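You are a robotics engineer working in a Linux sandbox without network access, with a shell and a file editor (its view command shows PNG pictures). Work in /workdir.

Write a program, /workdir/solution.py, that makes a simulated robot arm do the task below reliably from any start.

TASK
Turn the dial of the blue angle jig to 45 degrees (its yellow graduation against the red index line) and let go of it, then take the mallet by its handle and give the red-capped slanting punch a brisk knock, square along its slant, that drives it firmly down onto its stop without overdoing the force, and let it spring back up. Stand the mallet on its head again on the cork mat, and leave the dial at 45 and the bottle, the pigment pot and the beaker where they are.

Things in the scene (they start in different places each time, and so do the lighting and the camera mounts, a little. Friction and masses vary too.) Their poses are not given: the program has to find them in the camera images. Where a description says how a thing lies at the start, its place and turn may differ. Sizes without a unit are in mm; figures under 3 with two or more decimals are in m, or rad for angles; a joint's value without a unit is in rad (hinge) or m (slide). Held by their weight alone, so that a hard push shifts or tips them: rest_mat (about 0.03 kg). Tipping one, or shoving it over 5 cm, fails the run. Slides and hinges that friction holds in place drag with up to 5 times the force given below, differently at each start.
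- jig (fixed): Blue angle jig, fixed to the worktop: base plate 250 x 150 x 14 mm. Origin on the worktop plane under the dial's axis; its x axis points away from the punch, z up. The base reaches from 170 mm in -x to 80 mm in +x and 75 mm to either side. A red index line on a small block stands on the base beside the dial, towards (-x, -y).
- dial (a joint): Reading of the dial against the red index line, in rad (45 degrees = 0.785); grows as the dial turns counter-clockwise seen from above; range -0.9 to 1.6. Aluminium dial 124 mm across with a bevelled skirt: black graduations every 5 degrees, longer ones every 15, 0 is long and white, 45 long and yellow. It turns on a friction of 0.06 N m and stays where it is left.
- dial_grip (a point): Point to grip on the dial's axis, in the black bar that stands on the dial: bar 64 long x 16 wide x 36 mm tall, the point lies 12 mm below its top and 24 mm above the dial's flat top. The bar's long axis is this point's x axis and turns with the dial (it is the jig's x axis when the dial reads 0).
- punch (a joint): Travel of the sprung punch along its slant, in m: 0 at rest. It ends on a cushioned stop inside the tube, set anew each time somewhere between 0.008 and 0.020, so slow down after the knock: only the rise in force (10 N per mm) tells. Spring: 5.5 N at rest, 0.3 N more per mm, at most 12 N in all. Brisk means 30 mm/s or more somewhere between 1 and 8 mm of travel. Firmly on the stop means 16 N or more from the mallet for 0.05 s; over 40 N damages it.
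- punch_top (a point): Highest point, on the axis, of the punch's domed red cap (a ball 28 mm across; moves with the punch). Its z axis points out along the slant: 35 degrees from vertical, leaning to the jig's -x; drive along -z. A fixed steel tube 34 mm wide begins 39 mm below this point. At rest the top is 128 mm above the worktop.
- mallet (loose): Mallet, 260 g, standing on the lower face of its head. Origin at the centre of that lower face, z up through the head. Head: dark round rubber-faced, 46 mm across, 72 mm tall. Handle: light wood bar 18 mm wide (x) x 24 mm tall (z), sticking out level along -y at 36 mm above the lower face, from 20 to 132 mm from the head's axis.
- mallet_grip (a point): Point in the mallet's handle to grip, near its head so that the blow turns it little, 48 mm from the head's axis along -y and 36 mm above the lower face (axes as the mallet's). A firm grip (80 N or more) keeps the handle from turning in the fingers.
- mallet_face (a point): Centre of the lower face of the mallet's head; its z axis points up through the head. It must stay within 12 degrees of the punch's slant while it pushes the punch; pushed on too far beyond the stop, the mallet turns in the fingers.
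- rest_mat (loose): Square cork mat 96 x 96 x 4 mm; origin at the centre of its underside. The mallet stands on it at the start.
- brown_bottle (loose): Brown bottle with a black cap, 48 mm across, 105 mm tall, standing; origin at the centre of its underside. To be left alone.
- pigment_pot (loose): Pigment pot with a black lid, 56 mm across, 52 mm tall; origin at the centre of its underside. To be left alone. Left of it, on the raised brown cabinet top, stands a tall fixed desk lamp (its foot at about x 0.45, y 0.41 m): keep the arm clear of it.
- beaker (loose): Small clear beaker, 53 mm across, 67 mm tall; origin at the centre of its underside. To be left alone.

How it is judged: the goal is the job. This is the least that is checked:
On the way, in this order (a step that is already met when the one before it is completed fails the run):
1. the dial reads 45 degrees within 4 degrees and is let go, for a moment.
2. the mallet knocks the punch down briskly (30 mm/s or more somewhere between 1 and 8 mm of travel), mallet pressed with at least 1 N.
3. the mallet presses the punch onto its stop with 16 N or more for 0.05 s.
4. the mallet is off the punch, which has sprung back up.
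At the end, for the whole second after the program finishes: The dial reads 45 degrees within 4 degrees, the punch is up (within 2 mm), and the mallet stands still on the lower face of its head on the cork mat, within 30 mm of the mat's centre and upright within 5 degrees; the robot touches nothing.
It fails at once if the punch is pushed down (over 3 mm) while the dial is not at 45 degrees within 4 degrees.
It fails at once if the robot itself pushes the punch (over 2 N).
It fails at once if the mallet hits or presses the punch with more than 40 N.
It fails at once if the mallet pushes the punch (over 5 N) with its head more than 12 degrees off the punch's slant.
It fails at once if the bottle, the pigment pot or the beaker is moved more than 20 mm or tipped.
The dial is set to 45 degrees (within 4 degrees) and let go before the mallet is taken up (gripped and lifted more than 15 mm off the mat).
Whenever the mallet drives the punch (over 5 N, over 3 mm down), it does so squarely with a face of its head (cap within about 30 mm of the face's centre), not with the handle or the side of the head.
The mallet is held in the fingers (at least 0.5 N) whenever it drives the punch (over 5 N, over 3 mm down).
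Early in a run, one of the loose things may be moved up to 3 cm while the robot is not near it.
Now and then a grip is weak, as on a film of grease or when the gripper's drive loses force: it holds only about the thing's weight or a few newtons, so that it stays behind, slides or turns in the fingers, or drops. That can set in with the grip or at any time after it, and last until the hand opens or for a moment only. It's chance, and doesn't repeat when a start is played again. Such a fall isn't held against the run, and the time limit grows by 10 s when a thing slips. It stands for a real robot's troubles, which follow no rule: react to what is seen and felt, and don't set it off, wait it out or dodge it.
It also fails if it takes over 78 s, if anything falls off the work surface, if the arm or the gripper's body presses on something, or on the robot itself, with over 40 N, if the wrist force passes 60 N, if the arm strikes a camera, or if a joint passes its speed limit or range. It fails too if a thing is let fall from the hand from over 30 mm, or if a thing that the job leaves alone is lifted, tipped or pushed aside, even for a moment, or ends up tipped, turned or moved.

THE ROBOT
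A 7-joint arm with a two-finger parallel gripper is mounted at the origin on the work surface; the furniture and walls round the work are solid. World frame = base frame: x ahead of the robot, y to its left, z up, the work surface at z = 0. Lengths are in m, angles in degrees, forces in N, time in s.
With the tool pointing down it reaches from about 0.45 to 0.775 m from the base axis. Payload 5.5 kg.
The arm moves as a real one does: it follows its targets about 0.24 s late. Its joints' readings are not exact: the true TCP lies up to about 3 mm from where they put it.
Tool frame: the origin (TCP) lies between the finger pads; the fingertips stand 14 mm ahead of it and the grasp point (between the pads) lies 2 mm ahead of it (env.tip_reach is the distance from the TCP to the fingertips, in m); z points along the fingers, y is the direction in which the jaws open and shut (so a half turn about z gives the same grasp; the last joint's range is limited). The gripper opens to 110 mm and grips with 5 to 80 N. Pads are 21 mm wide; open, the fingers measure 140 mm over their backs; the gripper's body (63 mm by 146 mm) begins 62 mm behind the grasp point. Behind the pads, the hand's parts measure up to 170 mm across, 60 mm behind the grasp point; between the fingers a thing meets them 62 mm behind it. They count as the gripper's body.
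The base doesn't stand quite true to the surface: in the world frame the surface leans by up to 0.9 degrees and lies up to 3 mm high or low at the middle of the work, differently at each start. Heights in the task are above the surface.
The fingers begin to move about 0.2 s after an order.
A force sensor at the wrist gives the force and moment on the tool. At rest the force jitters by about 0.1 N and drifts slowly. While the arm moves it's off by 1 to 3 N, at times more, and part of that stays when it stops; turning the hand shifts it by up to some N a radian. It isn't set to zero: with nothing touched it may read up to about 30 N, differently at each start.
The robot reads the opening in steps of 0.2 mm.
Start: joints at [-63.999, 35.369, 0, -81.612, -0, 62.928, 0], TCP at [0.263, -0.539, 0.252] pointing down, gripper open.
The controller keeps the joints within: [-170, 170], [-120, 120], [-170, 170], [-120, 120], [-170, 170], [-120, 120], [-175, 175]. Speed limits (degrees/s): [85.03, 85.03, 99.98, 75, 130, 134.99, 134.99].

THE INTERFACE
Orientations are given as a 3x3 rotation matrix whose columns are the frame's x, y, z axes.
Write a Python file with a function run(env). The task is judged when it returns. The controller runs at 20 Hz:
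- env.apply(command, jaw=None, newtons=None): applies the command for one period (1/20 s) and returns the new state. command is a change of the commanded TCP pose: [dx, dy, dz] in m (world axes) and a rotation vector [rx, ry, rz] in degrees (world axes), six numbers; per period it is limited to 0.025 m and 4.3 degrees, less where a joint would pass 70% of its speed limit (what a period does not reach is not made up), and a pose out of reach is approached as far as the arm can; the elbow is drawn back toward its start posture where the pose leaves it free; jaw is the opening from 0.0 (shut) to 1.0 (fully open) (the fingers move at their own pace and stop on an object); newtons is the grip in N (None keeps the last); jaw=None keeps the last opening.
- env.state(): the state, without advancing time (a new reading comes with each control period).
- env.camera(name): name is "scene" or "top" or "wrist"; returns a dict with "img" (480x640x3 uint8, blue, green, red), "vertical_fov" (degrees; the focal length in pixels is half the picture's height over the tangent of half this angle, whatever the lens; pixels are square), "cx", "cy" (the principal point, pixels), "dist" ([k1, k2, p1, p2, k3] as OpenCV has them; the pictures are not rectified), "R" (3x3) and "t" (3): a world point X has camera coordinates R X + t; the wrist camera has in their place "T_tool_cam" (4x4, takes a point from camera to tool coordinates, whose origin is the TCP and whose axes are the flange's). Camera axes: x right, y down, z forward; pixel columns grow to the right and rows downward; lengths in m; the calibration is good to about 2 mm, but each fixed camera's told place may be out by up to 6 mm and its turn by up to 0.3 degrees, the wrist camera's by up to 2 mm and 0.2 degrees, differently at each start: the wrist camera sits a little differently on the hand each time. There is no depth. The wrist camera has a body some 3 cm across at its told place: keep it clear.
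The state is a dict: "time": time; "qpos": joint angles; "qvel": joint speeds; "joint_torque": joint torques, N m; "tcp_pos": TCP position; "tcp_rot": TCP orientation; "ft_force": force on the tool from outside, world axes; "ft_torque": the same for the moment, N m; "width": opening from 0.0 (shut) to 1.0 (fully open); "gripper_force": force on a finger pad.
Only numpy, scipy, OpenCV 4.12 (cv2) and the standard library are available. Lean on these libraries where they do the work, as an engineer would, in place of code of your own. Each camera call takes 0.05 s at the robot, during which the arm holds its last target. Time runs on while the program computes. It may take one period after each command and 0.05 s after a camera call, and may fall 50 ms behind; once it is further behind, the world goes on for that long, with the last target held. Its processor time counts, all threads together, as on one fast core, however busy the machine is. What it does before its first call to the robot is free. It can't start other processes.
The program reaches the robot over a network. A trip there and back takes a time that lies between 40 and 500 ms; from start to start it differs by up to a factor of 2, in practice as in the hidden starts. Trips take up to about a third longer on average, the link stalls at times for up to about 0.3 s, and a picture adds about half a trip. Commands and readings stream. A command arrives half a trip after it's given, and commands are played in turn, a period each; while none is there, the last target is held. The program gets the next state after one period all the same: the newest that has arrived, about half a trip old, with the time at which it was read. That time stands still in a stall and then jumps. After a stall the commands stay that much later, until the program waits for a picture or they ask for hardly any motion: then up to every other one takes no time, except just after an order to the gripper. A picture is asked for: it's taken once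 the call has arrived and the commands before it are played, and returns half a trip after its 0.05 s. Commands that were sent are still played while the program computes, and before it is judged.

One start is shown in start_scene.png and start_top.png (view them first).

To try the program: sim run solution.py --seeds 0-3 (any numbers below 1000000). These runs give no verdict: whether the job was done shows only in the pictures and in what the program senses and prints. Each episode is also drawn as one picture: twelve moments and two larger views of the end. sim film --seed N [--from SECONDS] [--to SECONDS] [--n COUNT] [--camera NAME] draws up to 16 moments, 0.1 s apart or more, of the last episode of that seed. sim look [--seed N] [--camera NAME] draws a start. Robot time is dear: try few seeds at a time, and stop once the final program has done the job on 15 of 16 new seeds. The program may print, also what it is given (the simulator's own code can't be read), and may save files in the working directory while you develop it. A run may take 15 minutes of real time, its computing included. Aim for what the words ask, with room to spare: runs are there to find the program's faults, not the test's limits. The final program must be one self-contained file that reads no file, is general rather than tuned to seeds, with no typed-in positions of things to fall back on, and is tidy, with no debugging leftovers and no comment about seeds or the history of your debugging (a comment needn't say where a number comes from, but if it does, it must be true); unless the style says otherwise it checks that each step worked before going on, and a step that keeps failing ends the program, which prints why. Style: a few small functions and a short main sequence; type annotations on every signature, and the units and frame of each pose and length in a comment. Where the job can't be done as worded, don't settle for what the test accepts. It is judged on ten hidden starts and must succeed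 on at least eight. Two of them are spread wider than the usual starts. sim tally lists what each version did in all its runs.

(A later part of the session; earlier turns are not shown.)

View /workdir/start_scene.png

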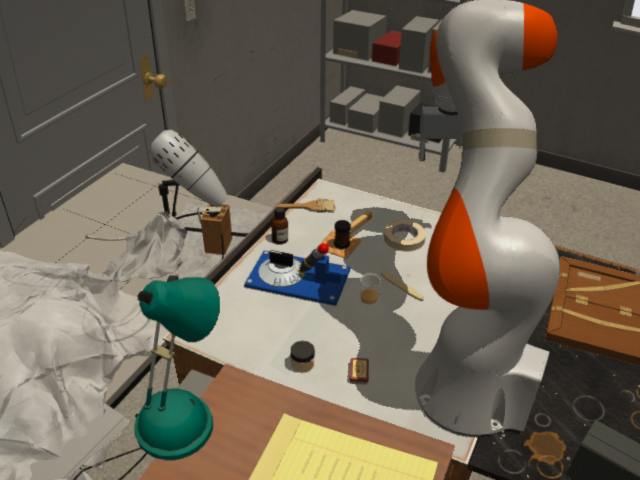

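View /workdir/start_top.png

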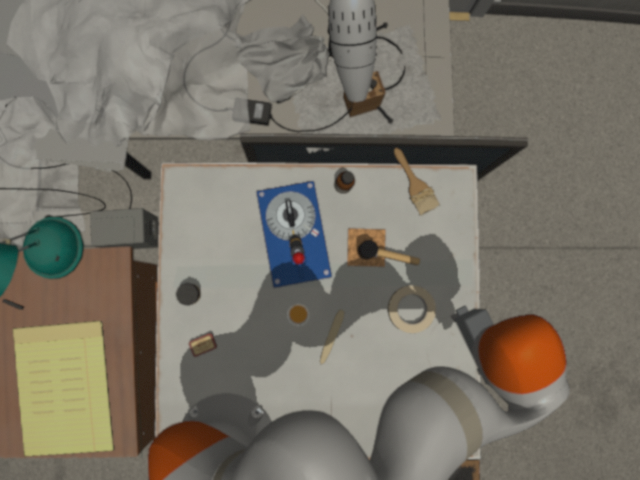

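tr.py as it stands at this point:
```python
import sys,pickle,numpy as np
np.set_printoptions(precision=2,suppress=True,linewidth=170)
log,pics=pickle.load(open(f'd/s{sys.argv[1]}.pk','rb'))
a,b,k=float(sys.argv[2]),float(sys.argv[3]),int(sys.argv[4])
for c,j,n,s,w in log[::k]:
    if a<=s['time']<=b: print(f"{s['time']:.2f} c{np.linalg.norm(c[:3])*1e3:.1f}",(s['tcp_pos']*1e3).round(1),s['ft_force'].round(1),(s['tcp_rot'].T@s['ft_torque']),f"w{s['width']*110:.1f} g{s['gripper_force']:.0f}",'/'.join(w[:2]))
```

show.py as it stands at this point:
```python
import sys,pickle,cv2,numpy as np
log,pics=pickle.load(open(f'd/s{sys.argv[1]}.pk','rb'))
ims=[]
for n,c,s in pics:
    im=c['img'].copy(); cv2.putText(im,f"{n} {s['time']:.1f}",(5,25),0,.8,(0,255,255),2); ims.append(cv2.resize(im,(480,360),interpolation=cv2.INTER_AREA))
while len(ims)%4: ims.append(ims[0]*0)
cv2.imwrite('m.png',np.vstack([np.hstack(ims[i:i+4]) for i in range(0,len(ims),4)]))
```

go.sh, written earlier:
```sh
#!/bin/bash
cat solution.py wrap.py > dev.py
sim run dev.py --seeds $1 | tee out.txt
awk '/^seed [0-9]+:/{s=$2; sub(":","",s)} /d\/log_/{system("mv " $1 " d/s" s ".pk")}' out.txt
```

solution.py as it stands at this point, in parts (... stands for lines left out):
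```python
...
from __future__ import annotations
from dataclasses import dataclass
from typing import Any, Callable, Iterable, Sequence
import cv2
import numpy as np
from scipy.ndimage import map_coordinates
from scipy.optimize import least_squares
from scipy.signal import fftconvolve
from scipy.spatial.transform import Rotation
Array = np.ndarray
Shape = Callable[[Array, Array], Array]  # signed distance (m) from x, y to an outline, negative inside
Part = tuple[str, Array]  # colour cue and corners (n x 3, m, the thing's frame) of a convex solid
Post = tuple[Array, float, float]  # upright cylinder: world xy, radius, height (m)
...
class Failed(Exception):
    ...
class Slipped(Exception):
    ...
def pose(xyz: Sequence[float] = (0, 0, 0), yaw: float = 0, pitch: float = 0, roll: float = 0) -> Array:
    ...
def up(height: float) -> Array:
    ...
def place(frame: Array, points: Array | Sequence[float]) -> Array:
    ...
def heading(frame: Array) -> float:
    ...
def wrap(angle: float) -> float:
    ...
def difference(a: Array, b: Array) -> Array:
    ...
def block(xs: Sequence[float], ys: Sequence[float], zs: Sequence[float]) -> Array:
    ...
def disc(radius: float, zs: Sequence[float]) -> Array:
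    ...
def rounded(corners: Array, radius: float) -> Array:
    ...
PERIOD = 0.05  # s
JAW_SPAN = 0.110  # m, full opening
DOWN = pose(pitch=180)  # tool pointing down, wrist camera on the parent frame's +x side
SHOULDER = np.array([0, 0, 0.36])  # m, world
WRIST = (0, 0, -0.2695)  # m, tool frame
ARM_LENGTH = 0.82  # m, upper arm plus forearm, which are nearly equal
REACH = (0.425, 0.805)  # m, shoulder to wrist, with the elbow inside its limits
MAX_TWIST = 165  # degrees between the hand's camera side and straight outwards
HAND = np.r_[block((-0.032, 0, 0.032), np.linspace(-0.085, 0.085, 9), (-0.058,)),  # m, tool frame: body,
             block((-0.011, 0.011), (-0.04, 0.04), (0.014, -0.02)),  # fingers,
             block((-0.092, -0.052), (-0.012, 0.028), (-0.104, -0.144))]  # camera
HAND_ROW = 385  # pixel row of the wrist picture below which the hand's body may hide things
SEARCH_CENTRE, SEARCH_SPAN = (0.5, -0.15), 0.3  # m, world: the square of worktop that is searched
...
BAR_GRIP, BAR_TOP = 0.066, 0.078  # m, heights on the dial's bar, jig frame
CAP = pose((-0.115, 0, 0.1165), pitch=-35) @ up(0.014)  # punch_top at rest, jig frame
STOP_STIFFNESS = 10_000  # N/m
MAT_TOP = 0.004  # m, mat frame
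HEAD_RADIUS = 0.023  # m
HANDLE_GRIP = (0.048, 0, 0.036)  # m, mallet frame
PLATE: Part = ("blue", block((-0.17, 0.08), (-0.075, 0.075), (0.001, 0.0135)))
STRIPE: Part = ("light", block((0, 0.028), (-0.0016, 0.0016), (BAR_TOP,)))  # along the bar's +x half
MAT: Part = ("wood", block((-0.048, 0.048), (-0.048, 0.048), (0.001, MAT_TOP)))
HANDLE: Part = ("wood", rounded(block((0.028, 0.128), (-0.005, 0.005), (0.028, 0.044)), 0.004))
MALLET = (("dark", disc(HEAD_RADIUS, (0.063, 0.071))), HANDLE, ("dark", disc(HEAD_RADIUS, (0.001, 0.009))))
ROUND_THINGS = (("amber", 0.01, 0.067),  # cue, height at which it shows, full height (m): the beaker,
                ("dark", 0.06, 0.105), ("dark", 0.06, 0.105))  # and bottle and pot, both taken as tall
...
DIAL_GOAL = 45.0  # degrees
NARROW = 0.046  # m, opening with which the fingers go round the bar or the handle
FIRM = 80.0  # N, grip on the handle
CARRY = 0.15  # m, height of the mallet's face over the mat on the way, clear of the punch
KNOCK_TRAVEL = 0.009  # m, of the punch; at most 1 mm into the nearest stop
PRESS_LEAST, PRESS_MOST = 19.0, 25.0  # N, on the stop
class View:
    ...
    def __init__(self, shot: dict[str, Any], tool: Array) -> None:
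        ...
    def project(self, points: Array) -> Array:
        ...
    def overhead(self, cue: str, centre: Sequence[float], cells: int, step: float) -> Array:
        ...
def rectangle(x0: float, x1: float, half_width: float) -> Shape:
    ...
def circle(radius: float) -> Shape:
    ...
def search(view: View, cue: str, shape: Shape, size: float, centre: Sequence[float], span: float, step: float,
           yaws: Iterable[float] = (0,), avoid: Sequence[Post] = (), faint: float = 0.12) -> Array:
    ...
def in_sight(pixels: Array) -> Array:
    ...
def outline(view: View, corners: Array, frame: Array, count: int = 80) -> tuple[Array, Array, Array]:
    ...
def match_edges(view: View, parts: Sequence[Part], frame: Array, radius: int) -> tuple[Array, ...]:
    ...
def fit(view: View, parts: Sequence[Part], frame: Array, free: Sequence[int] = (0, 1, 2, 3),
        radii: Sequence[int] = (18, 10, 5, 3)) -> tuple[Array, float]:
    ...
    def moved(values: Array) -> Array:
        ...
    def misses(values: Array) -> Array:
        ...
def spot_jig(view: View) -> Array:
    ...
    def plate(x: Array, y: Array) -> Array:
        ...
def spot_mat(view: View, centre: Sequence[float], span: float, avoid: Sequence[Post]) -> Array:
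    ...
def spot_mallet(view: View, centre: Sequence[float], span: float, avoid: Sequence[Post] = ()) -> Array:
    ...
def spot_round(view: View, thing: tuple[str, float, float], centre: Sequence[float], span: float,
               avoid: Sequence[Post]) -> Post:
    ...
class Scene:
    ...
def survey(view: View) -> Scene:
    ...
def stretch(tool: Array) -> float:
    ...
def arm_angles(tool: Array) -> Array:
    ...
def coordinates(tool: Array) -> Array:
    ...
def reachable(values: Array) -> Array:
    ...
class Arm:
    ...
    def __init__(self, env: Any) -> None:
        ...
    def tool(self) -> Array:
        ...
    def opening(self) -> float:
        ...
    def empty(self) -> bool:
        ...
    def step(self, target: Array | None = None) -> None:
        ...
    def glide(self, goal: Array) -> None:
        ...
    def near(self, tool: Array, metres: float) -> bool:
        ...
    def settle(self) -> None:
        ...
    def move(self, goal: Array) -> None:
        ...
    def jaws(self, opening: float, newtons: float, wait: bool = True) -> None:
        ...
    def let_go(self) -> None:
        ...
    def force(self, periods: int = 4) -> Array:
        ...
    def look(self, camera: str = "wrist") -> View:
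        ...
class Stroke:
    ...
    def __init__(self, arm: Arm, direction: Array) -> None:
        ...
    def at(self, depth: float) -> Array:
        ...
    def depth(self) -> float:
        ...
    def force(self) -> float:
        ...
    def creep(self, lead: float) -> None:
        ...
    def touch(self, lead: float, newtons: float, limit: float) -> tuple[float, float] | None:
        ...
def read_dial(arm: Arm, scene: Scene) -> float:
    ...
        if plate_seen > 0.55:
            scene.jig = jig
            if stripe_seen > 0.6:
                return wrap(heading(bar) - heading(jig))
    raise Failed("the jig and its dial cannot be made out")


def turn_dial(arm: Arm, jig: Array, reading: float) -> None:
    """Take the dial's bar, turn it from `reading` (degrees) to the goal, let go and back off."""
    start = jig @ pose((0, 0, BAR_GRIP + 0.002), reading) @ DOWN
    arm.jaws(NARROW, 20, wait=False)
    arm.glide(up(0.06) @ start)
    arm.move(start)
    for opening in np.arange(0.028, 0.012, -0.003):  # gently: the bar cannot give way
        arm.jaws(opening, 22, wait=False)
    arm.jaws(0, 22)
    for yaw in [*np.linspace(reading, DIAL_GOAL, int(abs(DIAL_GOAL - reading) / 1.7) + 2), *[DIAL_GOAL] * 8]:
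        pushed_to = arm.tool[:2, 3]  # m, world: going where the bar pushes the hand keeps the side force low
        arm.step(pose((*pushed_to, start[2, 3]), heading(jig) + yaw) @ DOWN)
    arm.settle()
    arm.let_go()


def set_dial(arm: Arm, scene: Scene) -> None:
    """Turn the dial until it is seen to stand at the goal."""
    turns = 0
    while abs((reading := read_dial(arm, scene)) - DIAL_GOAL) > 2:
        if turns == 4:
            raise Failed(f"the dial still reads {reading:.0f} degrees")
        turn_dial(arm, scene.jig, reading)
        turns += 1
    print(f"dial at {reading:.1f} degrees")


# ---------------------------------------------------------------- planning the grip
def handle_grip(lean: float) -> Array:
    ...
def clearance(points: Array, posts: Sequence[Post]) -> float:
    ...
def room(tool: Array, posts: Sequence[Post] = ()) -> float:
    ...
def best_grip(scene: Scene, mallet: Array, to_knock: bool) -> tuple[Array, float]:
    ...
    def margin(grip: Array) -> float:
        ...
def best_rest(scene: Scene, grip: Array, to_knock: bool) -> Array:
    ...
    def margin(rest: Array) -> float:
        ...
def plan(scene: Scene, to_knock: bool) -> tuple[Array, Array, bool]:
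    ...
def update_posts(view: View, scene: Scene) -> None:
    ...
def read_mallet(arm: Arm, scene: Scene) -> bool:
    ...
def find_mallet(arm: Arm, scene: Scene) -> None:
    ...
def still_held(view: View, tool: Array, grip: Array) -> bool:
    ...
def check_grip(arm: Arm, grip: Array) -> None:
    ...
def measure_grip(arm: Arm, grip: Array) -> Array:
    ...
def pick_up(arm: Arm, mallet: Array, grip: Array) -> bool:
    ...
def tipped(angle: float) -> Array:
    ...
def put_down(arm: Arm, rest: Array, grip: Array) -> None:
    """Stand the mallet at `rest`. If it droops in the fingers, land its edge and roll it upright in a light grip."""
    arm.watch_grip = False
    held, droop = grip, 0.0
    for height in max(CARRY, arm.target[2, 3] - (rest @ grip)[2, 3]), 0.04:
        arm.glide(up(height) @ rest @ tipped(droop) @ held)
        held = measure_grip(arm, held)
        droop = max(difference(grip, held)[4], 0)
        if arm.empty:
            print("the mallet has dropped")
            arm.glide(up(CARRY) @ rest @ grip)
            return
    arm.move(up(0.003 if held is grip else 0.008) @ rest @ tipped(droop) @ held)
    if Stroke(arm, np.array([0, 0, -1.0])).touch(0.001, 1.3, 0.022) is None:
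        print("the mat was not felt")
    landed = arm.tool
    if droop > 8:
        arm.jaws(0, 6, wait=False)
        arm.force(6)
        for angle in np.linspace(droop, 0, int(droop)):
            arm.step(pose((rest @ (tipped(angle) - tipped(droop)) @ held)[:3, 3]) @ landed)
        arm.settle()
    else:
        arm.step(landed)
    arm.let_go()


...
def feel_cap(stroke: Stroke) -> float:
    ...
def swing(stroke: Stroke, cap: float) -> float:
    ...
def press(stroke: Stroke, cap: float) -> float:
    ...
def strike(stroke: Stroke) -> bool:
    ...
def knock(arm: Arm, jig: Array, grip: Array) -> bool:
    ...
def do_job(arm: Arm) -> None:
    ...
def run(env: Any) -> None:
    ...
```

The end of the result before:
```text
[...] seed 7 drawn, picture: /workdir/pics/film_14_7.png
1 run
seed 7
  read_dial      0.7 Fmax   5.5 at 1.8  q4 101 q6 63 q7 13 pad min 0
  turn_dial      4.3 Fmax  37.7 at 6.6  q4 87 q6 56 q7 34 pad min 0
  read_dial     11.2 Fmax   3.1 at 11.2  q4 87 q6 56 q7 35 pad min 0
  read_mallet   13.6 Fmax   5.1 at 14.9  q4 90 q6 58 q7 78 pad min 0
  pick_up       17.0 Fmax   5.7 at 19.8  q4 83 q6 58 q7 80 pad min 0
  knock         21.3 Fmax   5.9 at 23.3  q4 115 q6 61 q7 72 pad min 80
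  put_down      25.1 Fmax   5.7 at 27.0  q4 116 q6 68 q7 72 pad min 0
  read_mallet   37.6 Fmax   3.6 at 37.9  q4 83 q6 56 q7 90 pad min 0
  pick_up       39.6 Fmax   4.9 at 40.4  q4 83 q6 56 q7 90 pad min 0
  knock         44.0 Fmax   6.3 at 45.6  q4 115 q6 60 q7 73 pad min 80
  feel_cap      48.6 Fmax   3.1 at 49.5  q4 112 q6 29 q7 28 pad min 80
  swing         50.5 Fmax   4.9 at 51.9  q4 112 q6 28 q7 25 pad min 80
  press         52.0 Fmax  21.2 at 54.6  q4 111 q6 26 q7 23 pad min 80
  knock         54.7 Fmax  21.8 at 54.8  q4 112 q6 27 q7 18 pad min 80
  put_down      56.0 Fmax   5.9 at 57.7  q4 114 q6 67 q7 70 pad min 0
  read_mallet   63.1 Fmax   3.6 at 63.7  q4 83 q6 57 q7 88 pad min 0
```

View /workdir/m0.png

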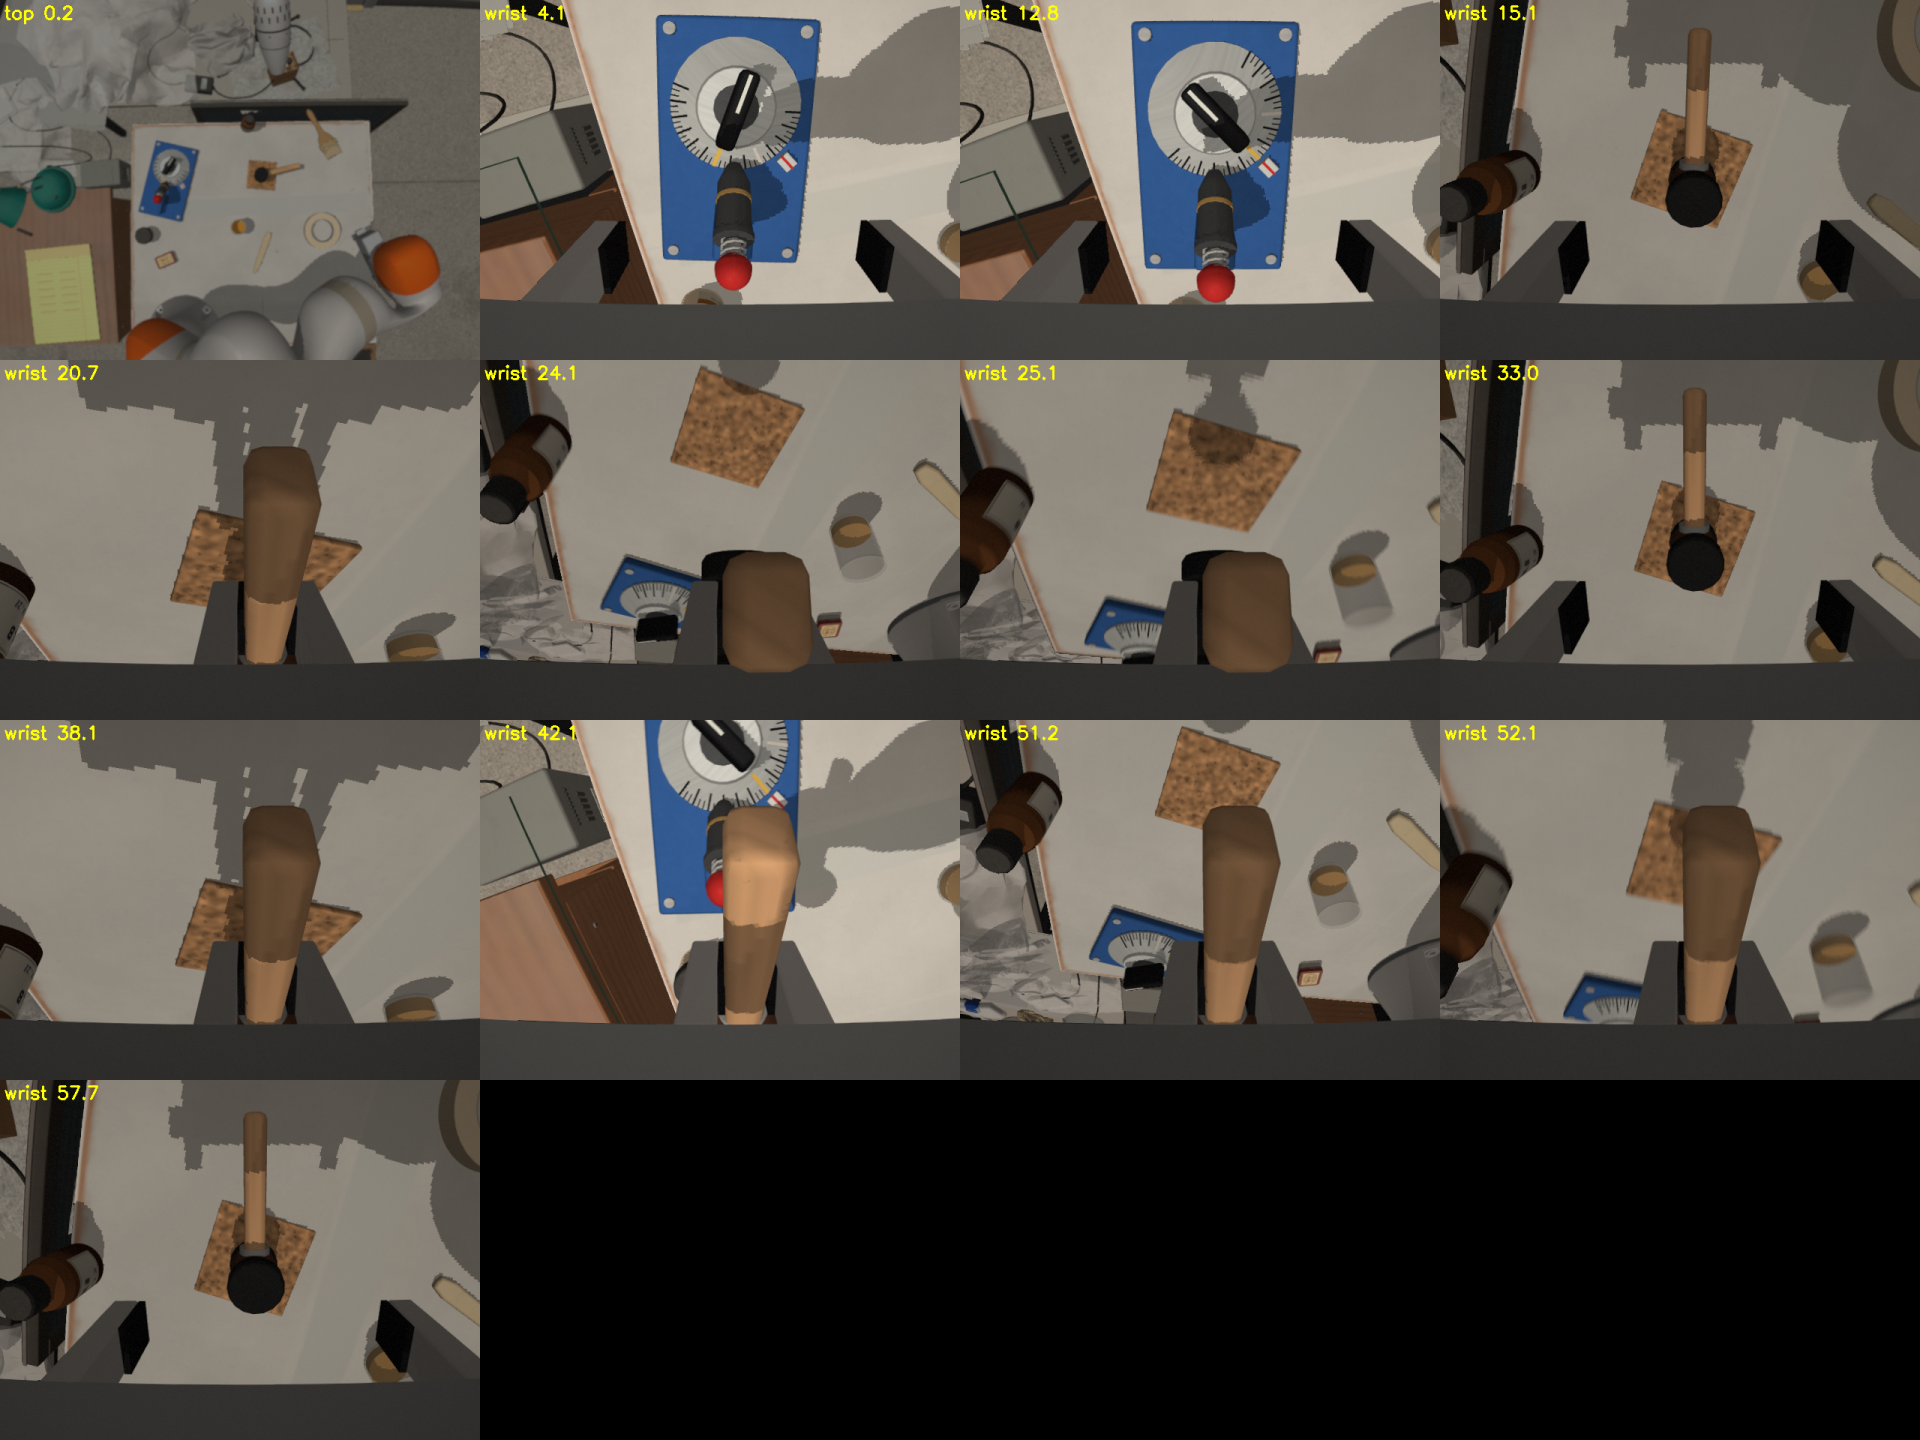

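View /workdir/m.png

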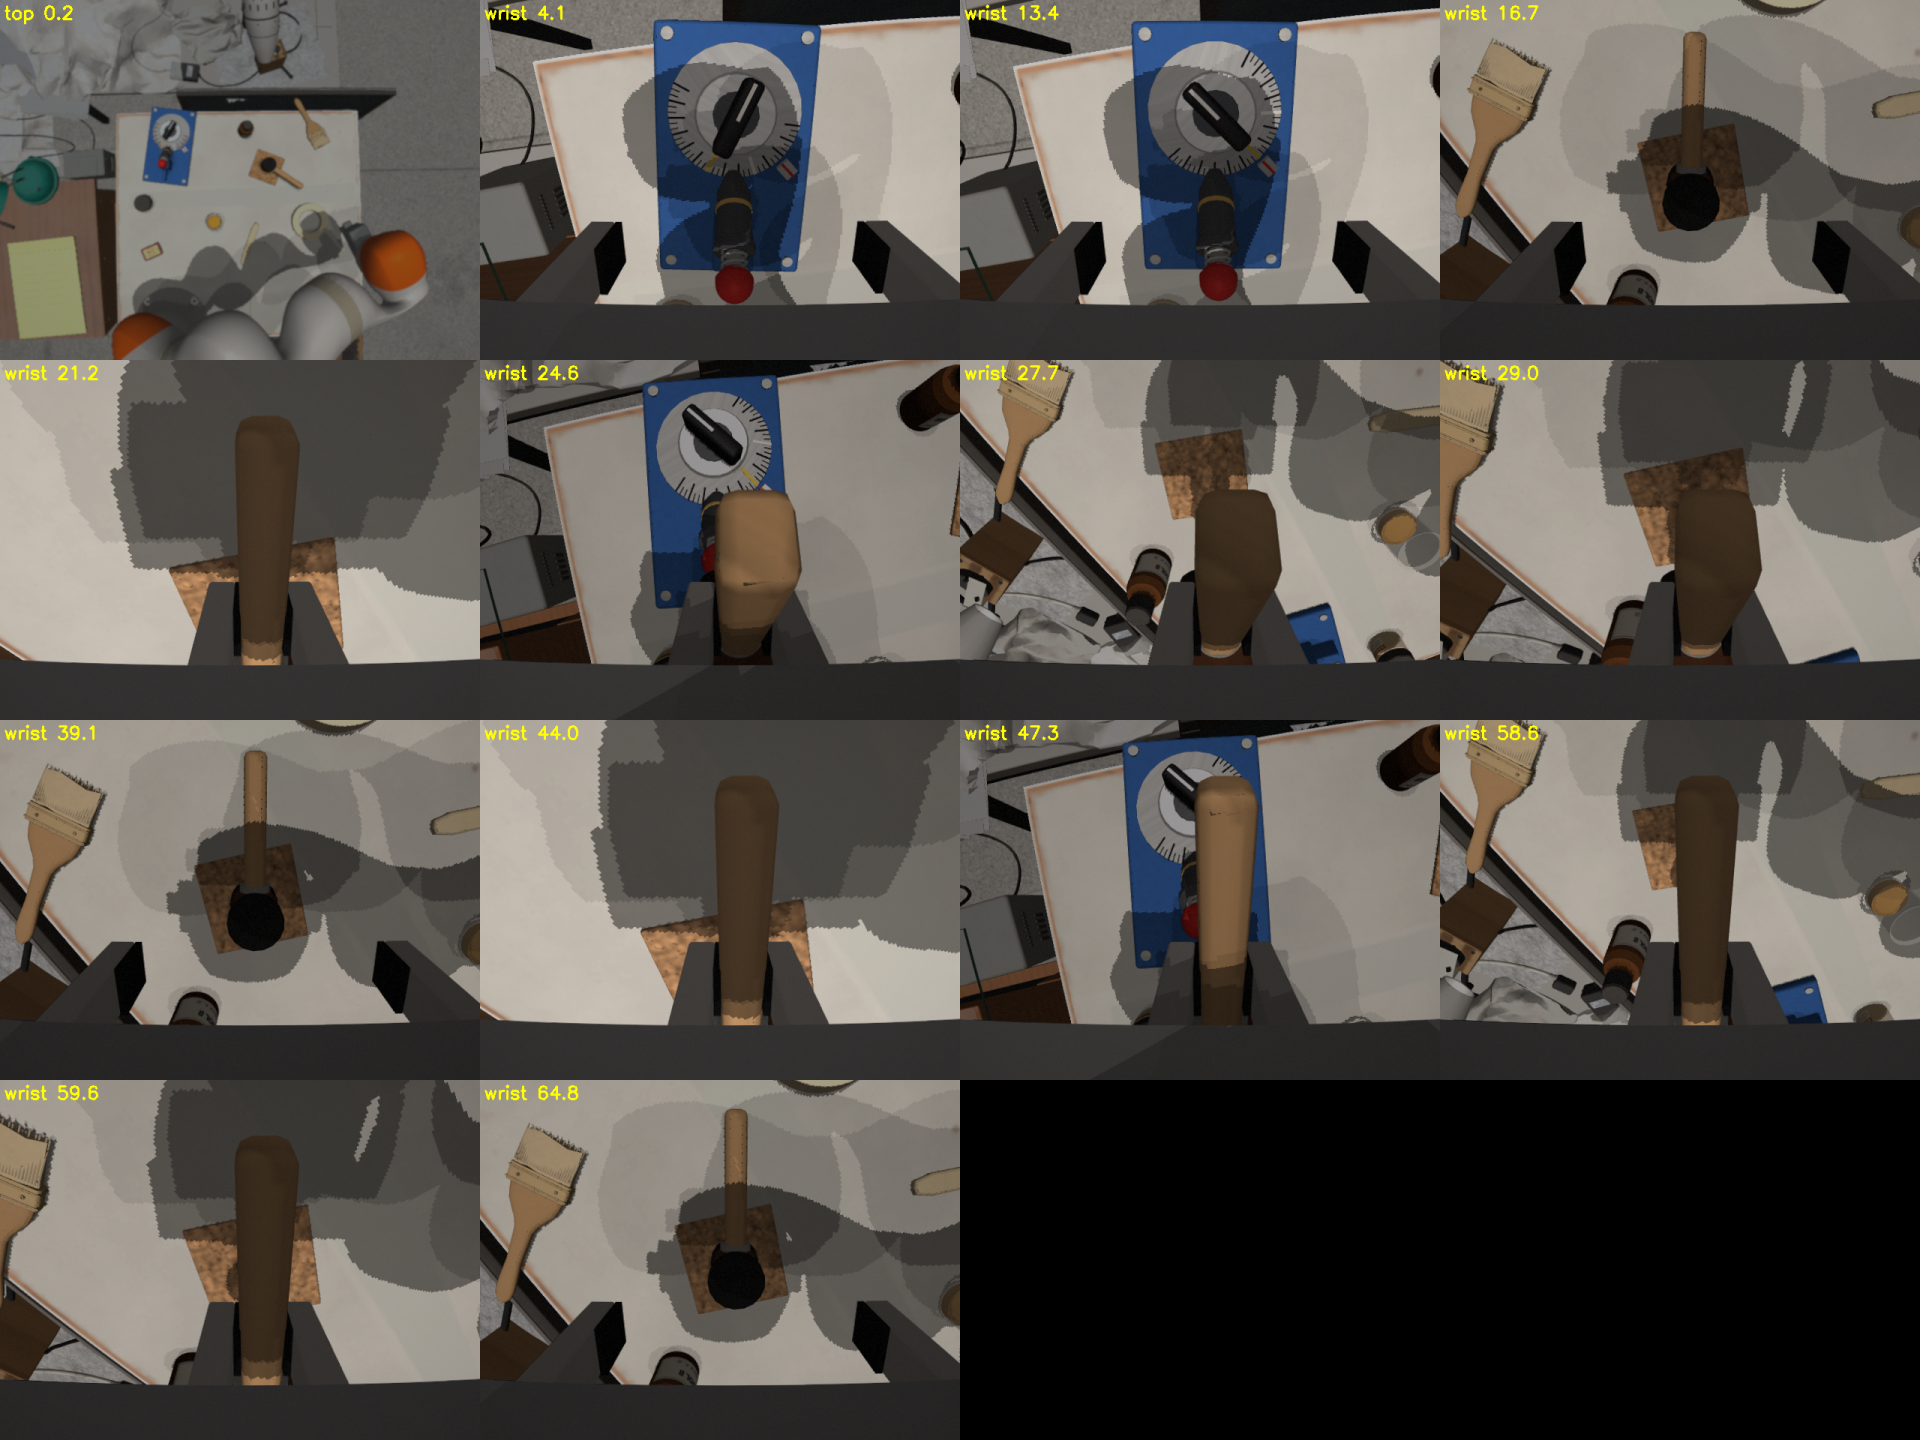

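```bash
cd /workdir; python3 tr.py 7 6.2 7.6 1; python3 tr.py 7 29 37 4; ./go.sh 3 "('knock',30,0,10,False)"; python3 show.py 3;  sim film --seed 3 --from 20.3 --to 23.5 --n 12 --camera scene
```

View /workdir/m.png

```text
6.25 c0.0 [634.5  -6.3  69.9] [ 2.2 -8.   1.1] [ 0.13 -0.14 -0.11] w46.1 g0 jaws/turn_dial
6.30 c0.0 [634.5  -6.3  69.9] [ 2.2 -8.1  1.1] [ 0.14 -0.14 -0.11] w46.1 g0 jaws/turn_dial
6.35 c0.0 [634.5  -6.2  69.8] [ 2.4 -8.2  1. ] [ 0.13 -0.14 -0.1 ] w43.0 g0 jaws/turn_dial
6.40 c0.0 [634.5  -6.3  69.8] [ 2.3 -8.1  1. ] [ 0.15 -0.14 -0.11] w32.4 g0 jaws/turn_dial
6.44 c0.0 [634.5  -6.2  69.8] [ 2.2 -8.   1. ] [ 0.13 -0.14 -0.11] w27.2 g0 jaws/turn_dial
6.50 c0.0 [634.5  -6.2  69.8] [ 2.3 -8.3  1.1] [ 0.14 -0.13 -0.12] w22.3 g0 jaws/turn_dial
6.55 c0.0 [634.3  -6.6  69.8] [ -9.4 -27.2   8.6] [ 4.05 -0.06 -0.04] w19.1 g10 jaws/turn_dial
6.59 c0.0 [633.8  -7.5  69.8] [-17.8 -36.8  15. ] [ 6.63  0.15 -0.07] w16.6 g18 jaws/turn_dial
6.65 c0.0 [633.6  -7.9  69.8] [-13.  -27.3  12.4] [ 4.52  0.39 -0.07] w16.1 g22 jaws/turn_dial
6.70 c0.0 [633.6  -7.9  69.8] [-13.1 -27.1  12.4] [ 4.41  0.43 -0.06] w16.1 g22 jaws/turn_dial
6.75 c0.0 [633.6  -7.9  69.8] [-13.1 -27.   12.2] [ 4.41  0.43 -0.06] w16.1 g22 jaws/turn_dial
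6.80 c0.0 [633.6  -7.9  69.8] [-13.1 -27.   12.2] [ 4.41  0.43 -0.05] w16.1 g22 jaws/turn_dial
6.85 c0.0 [633.6  -7.9  69.8] [-13.  -27.   12.2] [ 4.41  0.43 -0.06] w16.1 g22 jaws/turn_dial
6.90 c1.9 [633.6  -7.8  69.8] [-13.1 -27.   12.3] [ 4.4   0.43 -0.05] w16.1 g22 turn_dial/set_dial
6.94 c0.0 [633.6  -7.9  69.8] [-13.  -27.1  12.3] [ 4.41  0.43 -0.06] w16.1 g22 turn_dial/set_dial
7.00 c0.0 [633.6  -7.9  69.7] [-13.1 -27.   12.2] [ 4.41  0.43 -0.05] w16.1 g22 turn_dial/set_dial
7.05 c0.0 [633.6  -7.9  69.7] [-13.  -27.   12.2] [ 4.4   0.43 -0.07] w16.1 g22 turn_dial/set_dial
7.10 c0.0 [633.6  -7.9  69.8] [-12.7 -26.5  12. ] [ 4.33  0.42 -0.07] w16.1 g22 turn_dial/set_dial
7.15 c0.0 [633.5  -8.   69.8] [-10.9 -24.   10.7] [ 3.66  0.36 -0.04] w16.1 g22 turn_dial/set_dial
7.20 c0.1 [633.5  -8.   69.8] [ -8.3 -20.5   8.6] [ 2.84  0.31 -0.02] w16.1 g22 turn_dial/set_dial
7.25 c0.1 [633.5  -8.1  69.8] [ -6.3 -18.    7.1] [ 2.23  0.25 -0.02] w16.1 g22 turn_dial/set_dial
7.30 c0.1 [633.4  -8.1  69.8] [ -4.2 -16.    6.3] [ 1.77  0.2  -0.  ] w16.1 g22 turn_dial/set_dial
7.35 c0.1 [633.4  -8.1  69.8] [ -2.5 -13.6   4.7] [ 1.4   0.15 -0.01] w16.1 g22 turn_dial/set_dial
7.40 c0.0 [633.4  -8.1  69.8] [ -2.3 -13.3   3.6] [1.13 0.12 0.  ] w16.1 g22 turn_dial/set_dial
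7.45 c0.0 [633.4  -8.1  69.8] [ -1.6 -12.3   3.6] [0.87 0.11 0.  ] w15.9 g22 turn_dial/set_dial
7.50 c0.0 [633.4  -8.1  69.8] [ -1.5 -11.1   3.4] [ 0.65  0.1  -0.  ] w15.9 g22 turn_dial/set_dial
7.54 c0.0 [633.4  -8.1  69.8] [ -1.1 -10.3   3.8] [ 0.49  0.07 -0.  ] w15.9 g22 turn_dial/set_dial
7.60 c0.0 [633.4  -8.1  69.8] [ 0.4 -8.4  3.8] [0.29 0.08 0.  ] w15.9 g22 turn_dial/set_dial
29.16 c7.1 [ 498.8 -343.2  114.3] [ 2.4 -8.8 -2.8] [-0.14 -0.8   0.02] w17.7 g80 glide/move
29.36 c0.0 [ 499.1 -342.9  107.7] [ 2.6 -8.9  0.3] [-0.14 -0.76  0.02] w17.7 g80 settle/move
29.56 c0.0 [ 499.1 -342.8   90.9] [ 2.7 -9.1 -2.6] [-0.13 -0.82  0.02] w17.7 g80 settle/move
29.76 c0.0 [ 499.  -342.7   81.7] [ 2.3 -9.  -1.9] [-0.13 -0.8   0.03] w17.7 g80 settle/move
29.95 c0.0 [ 499.  -342.7   79.6] [ 2.3 -8.7 -1.5] [-0.14 -0.79  0.03] w17.7 g80 force/__init__
30.16 c0.5 [ 499.1 -342.7   79.2] [ 2.3 -8.9 -1.4] [-0.13 -0.78  0.03] w17.7 g80 creep/touch
30.36 c0.0 [ 499.  -342.7   79.1] [ 2.3 -8.8 -1.5] [-0.13 -0.78  0.01] w17.7 g80 creep/touch
30.53 c0.2 [ 499.1 -342.7   78.6] [ 2.3 -8.8 -1.7] [-0.14 -0.78  0.02] w17.7 g80 creep/touch
30.75 c0.1 [ 499.1 -342.7   78.1] [ 1.9 -8.6 -1.5] [-0.13 -0.78  0.01] w17.7 g80 creep/touch
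30.96 c0.1 [ 499.1 -342.7   77.7] [ 2.4 -8.7 -1.8] [-0.13 -0.78  0.02] w17.7 g80 creep/touch
31.16 c0.1 [ 499.  -342.8   77.2] [ 2.4 -8.6 -1.6] [-0.14 -0.8   0.02] w17.7 g80 creep/touch
31.36 c0.1 [ 499.  -342.7   76.7] [ 2.5 -8.8 -1.8] [-0.14 -0.78  0.02] w17.7 g80 creep/touch
31.56 c0.1 [ 499.1 -342.7   76.3] [ 2.5 -8.8 -1.7] [-0.13 -0.78  0.02] w17.7 g80 creep/touch
31.75 c0.1 [ 499.1 -342.7   75.8] [ 2.3 -8.8 -1.7] [-0.13 -0.79  0.02] w17.7 g80 creep/touch
31.95 c0.1 [ 499.  -342.7   75.3] [ 2.3 -8.5 -1.7] [-0.14 -0.78  0.02] w17.7 g80 creep/touch
32.16 c0.1 [ 499.  -342.7   74.9] [ 2.2 -8.7 -1.8] [-0.14 -0.78  0.02] w17.7 g80 creep/touch
32.36 c0.1 [ 499.  -342.7   74.4] [ 2.1 -8.7 -1.6] [-0.13 -0.77  0.02] w17.7 g80 creep/touch
32.55 c0.1 [ 499.1 -342.8   73.9] [ 2.3 -8.5 -1.9] [-0.13 -0.77  0.02] w17.7 g80 creep/touch
32.74 c0.1 [ 499.  -342.7   73.5] [ 2.2 -8.6 -1.5] [-0.14 -0.78  0.03] w17.7 g80 creep/touch
32.96 c0.1 [ 499.1 -342.7   73. ] [ 2.3 -8.6 -1.7] [-0.15 -0.78  0.02] w17.7 g80 creep/touch
33.16 c0.1 [ 499.1 -342.7   72.5] [ 2.4 -8.8 -1.5] [-0.14 -0.79  0.02] w17.7 g80 creep/touch
33.35 c0.1 [ 499.1 -342.7   72.1] [ 2.4 -8.8 -1.6] [-0.14 -0.77  0.02] w17.7 g80 creep/touch
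33.56 c0.1 [ 499.1 -342.7   71.6] [ 2.7 -8.7 -1.8] [-0.15 -0.78  0.02] w17.7 g80 creep/touch
33.76 c0.1 [ 499.1 -342.7   71.2] [ 2.3 -8.8 -1.4] [-0.14 -0.75  0.02] w17.7 g80 creep/touch
33.96 c0.1 [ 499.1 -342.7   70.7] [ 2.1 -8.9 -0.1] [-0.11 -0.65  0.03] w17.7 g80 creep/touch
34.16 c0.0 [ 499.1 -342.8   70.3] [ 1.3 -9.2  2.4] [-0.06 -0.61  0.02] w17.8 g6 force/put_down
34.36 c0.8 [ 499.1 -342.9   70.1] [ 1.4 -9.7  3.9] [-0.01 -0.55  0.02] w17.8 g6 put_down/do_job
34.56 c1.5 [ 499.1 -342.9   70. ] [ 1.1 -9.6  4.1] [-0.01 -0.53  0.  ] w17.8 g6 put_down/do_job
34.76 c1.5 [ 498.5 -343.6   69.6] [ 2.2 -7.9  2.6] [ 0.01 -0.31  0.  ] w17.8 g6 put_down/do_job
34.96 c1.5 [ 496.4 -346.8   67. ] [ 2.2 -8.   2.1] [-0.05 -0.32  0.01] w17.8 g6 put_down/do_job
35.16 c1.5 [ 493.9 -350.3   63.2] [ 2.8 -8.8  1.7] [-0.05 -0.34  0.01] w17.8 g6 put_down/do_job
35.35 c1.5 [ 491.6 -353.7   59.2] [ 2.5 -8.5  1.5] [-0.05 -0.37  0.01] w17.8 g6 put_down/do_job
35.56 c1.5 [ 489.3 -357.2   54.5] [ 1.7 -8.3  1.5] [-0.04 -0.39  0.01] w17.8 g6 put_down/do_job
35.76 c1.5 [ 487.3 -360.1   49.7] [ 1.8 -8.   0.5] [-0.04 -0.41 -0.  ] w17.8 g6 put_down/do_job
35.94 c0.0 [ 485.6 -362.6   45. ] [ 1.9 -8.2  1. ] [-0.04 -0.44  0.  ] w17.8 g6 settle/put_down
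36.16 c0.0 [ 484.1 -364.7   40.6] [ 2.4 -9.1  1.4] [-0.08 -0.4   0.  ] w17.8 g6 settle/put_down
36.36 c0.0 [ 483.8 -365.2   39.4] [ 2.2 -8.1  1.3] [-0.06 -0.38 -0.  ] w17.8 g22 jaws/let_go
36.56 c0.0 [ 483.7 -365.3   39.3] [ 1.8 -8.   2.9] [ 0.01 -0.2  -0.  ] w17.8 g22 jaws/let_go
36.76 c0.0 [ 483.7 -365.4   39.2] [ 2.3 -8.9  1. ] [-0.14 -0.56  0.02] w41.9 g0 jaws/let_go
36.96 c0.0 [ 483.7 -365.4   39.1] [ 2.3 -8.8  0.9] [-0.13 -0.55  0.02] w45.9 g0 jaws/let_go
seed 3: ran (35.22 s, 2.4 s of it while the program computed)
  peaks (forces smoothed over 0.04 s; joint_speed as a share of its limit): {'wrist_N': 11.87, 'joint_speed': 0.54}
  printed:
    d/log_19399820755.pk
    dial at 45.0 degrees
    FAULT at 20.0083
    the grip gave way
    the mallet has dropped
    dial at 45.1 degrees
    stopped: the mallet is not to be found standing on its head
seed 3 drawn, picture: /workdir/pics/film_15_3.png
1 run
picture: /workdir/pics/part_0_3.png
```

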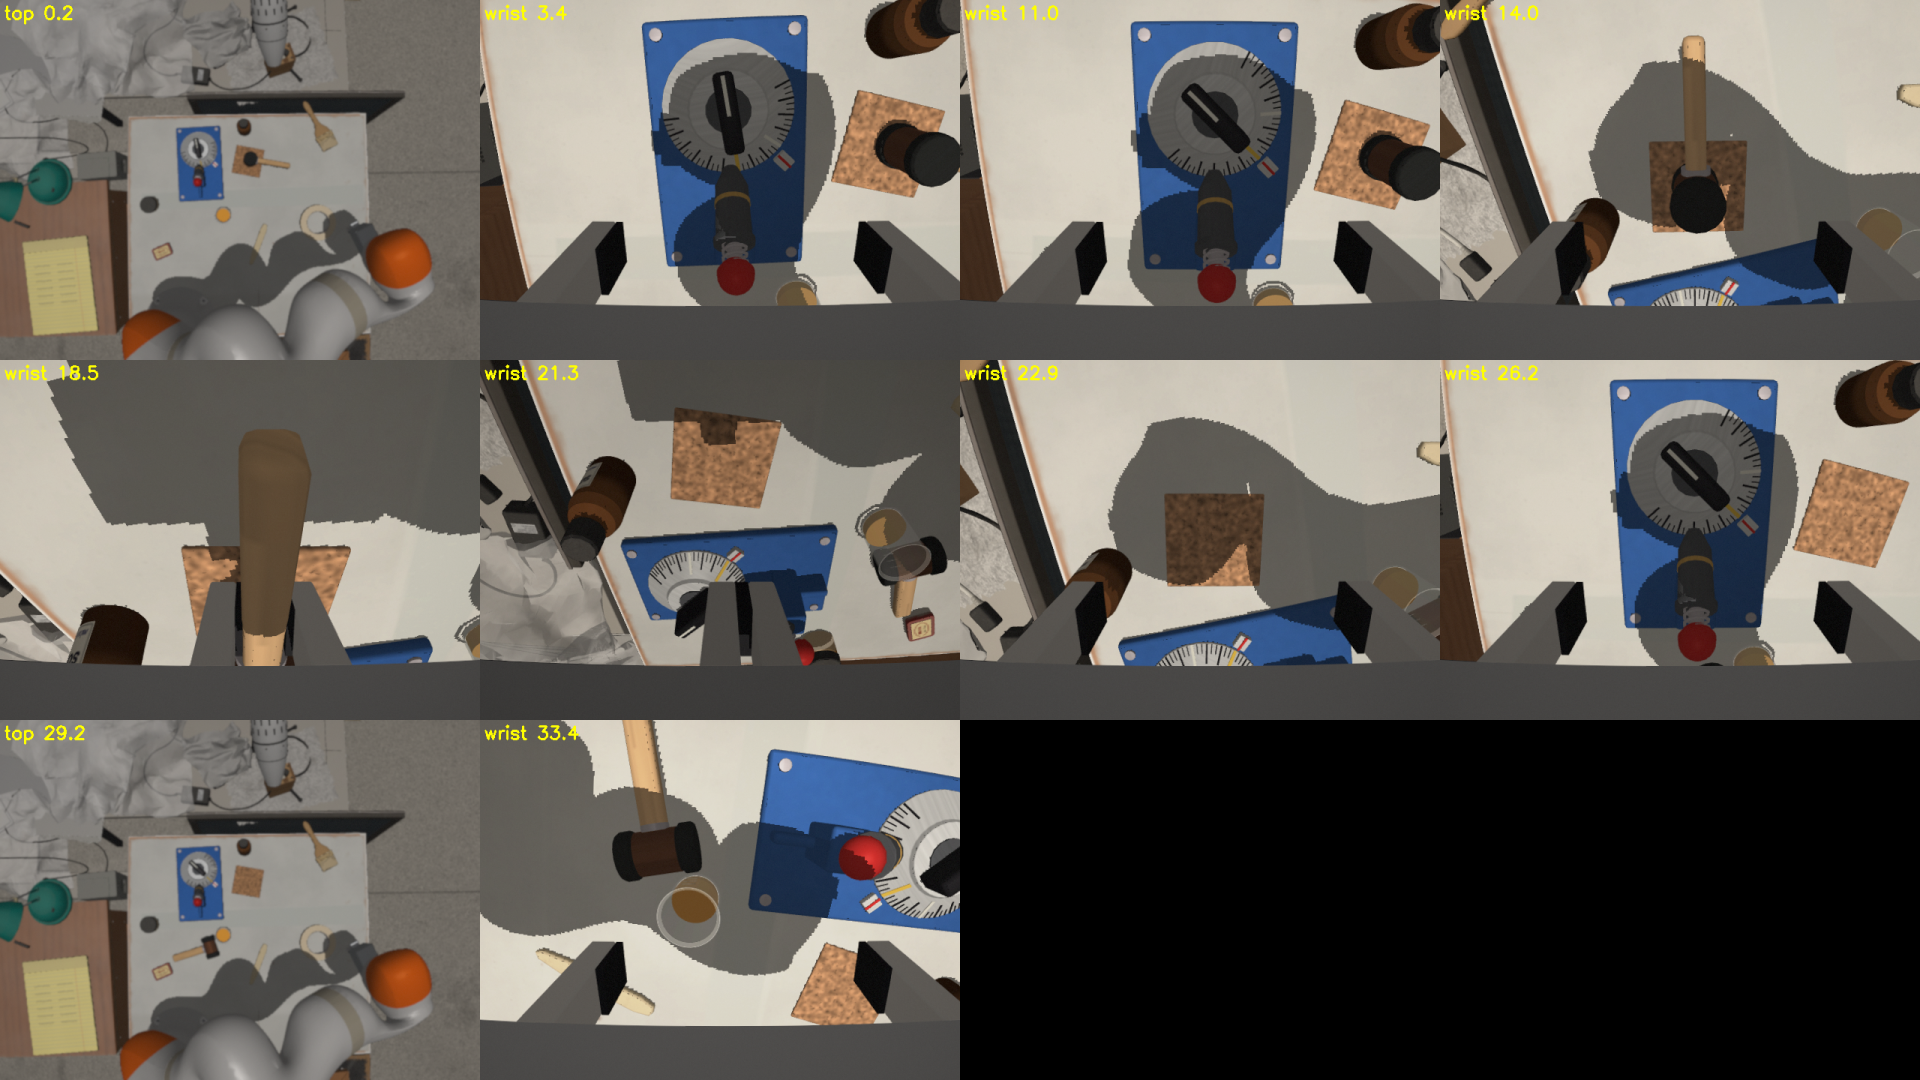

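```bash
cd /workdir; python3 - <<'E'
s=open('solution.py').read()
a=s.index("def turn_dial("); b=s.index("def set_dial(")
s=s[:a]+'''def turn_dial(arm: Arm, jig: Array, reading: float) -> None:
    """Take the dial's bar, turn it from `reading` (degrees) to the goal, let go and back off."""
    def follow(readings: Iterable[float]) -> None:
        """Turn the hand, going sideways wherever the bar has pushed it so that little force builds up."""
        for angle in readings:
            arm.step(pose((*arm.tool[:2, 3], start[2, 3]), heading(jig) + angle) @ DOWN)

    start = jig @ pose((0, 0, BAR_GRIP + 0.002), reading) @ DOWN
    arm.jaws(NARROW, 20, wait=False)
    arm.glide(up(0.06) @ start)
    arm.move(start)
    for opening in np.arange(0.028, 0.012, -0.003):  # gently: the bar cannot give way
        arm.jaws(opening, 10, wait=False)
    arm.jaws(0, 10)
    follow([reading] * 6)
    arm.jaws(0, 22, wait=False)
    follow(np.linspace(reading, DIAL_GOAL, int(abs(DIAL_GOAL - reading) / 1.7) + 2))
    follow([DIAL_GOAL] * 8)
    arm.settle()
    arm.let_go()


'''+s[b:]
s=s.replace("0.003 if held is grip else 0.008","0.003 if held is grip else 0.005")
open('solution.py','w').write(s)
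E
./go.sh 1000-1007 | grep -v -e drawn -e printed -e d/log
```

```text
seed 1000: ran (44.76 s, 1.54 s of it while the program computed)
  peaks (forces smoothed over 0.04 s; joint_speed as a share of its limit): {'wrist_N': 22.71, 'joint_speed': 0.59}
    dial at 45.1 degrees
    knocked at 47 mm/s, 24 N on the stop at 14 mm
    done: the mallet stands 0 mm from the mat's centre
seed 1001: ran (44.11 s, 1.12 s of it while the program computed)
  peaks (forces smoothed over 0.04 s; joint_speed as a share of its limit): {'wrist_N': 22.5, 'joint_speed': 0.47}
    dial at 45.0 degrees
    knocked at 46 mm/s, 23 N on the stop at 15 mm
    done: the mallet stands 0 mm from the mat's centre
seed 1002: ran (42.11 s, 1.17 s of it while the program computed)
  peaks (forces smoothed over 0.04 s; joint_speed as a share of its limit): {'wrist_N': 22.44, 'joint_speed': 0.61}
    dial at 44.6 degrees
    knocked at 43 mm/s, 23 N on the stop at 17 mm
    done: the mallet stands 1 mm from the mat's centre
seed 1003: stopped at 88.00 s: out of time (88.0 s, 2.14 s of it while the program computed)
  peaks (forces smoothed over 0.04 s; joint_speed as a share of its limit): {'wrist_N': 23.25, 'joint_speed': 0.63}
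    dial at 45.0 degrees
    the mallet gave way before the stop
    the grip gave way at the pick-up
    knocked at 45 mm/s, 24 N on the stop at 19 mm
seed 1004: ran (42.82 s, 1.62 s of it while the program computed)
  peaks (forces smoothed over 0.04 s; joint_speed as a share of its limit): {'wrist_N': 22.11, 'joint_speed': 0.61}
    dial at 44.6 degrees
    knocked at 46 mm/s, 23 N on the stop at 19 mm
    done: the mallet stands 0 mm from the mat's centre
seed 1005: ran (27.07 s, 1.86 s of it while the program computed)
  peaks (forces smoothed over 0.04 s; joint_speed as a share of its limit): {'wrist_N': 20.44, 'joint_speed': 0.59}
    dial at 45.1 degrees
    dial at 44.7 degrees
    stopped: the mallet is not to be found standing on its head
seed 1006: ran (70.02 s, 2.05 s of it while the program computed)
  peaks (forces smoothed over 0.04 s; joint_speed as a share of its limit): {'wrist_N': 23.11, 'joint_speed': 0.49}
    dial at 44.8 degrees
    knocked at 45 mm/s, 23 N on the stop at 14 mm
    done: the mallet stands 1 mm from the mat's centre
seed 1007: ran (46.26 s, 1.25 s of it while the program computed)
  peaks (forces smoothed over 0.04 s; joint_speed as a share of its limit): {'wrist_N': 21.7, 'joint_speed': 0.67}
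    dial at 44.7 degrees
    knocked at 48 mm/s, 22 N on the stop at 20 mm
    done: the mallet stands 1 mm from the mat's centre
8 run
```

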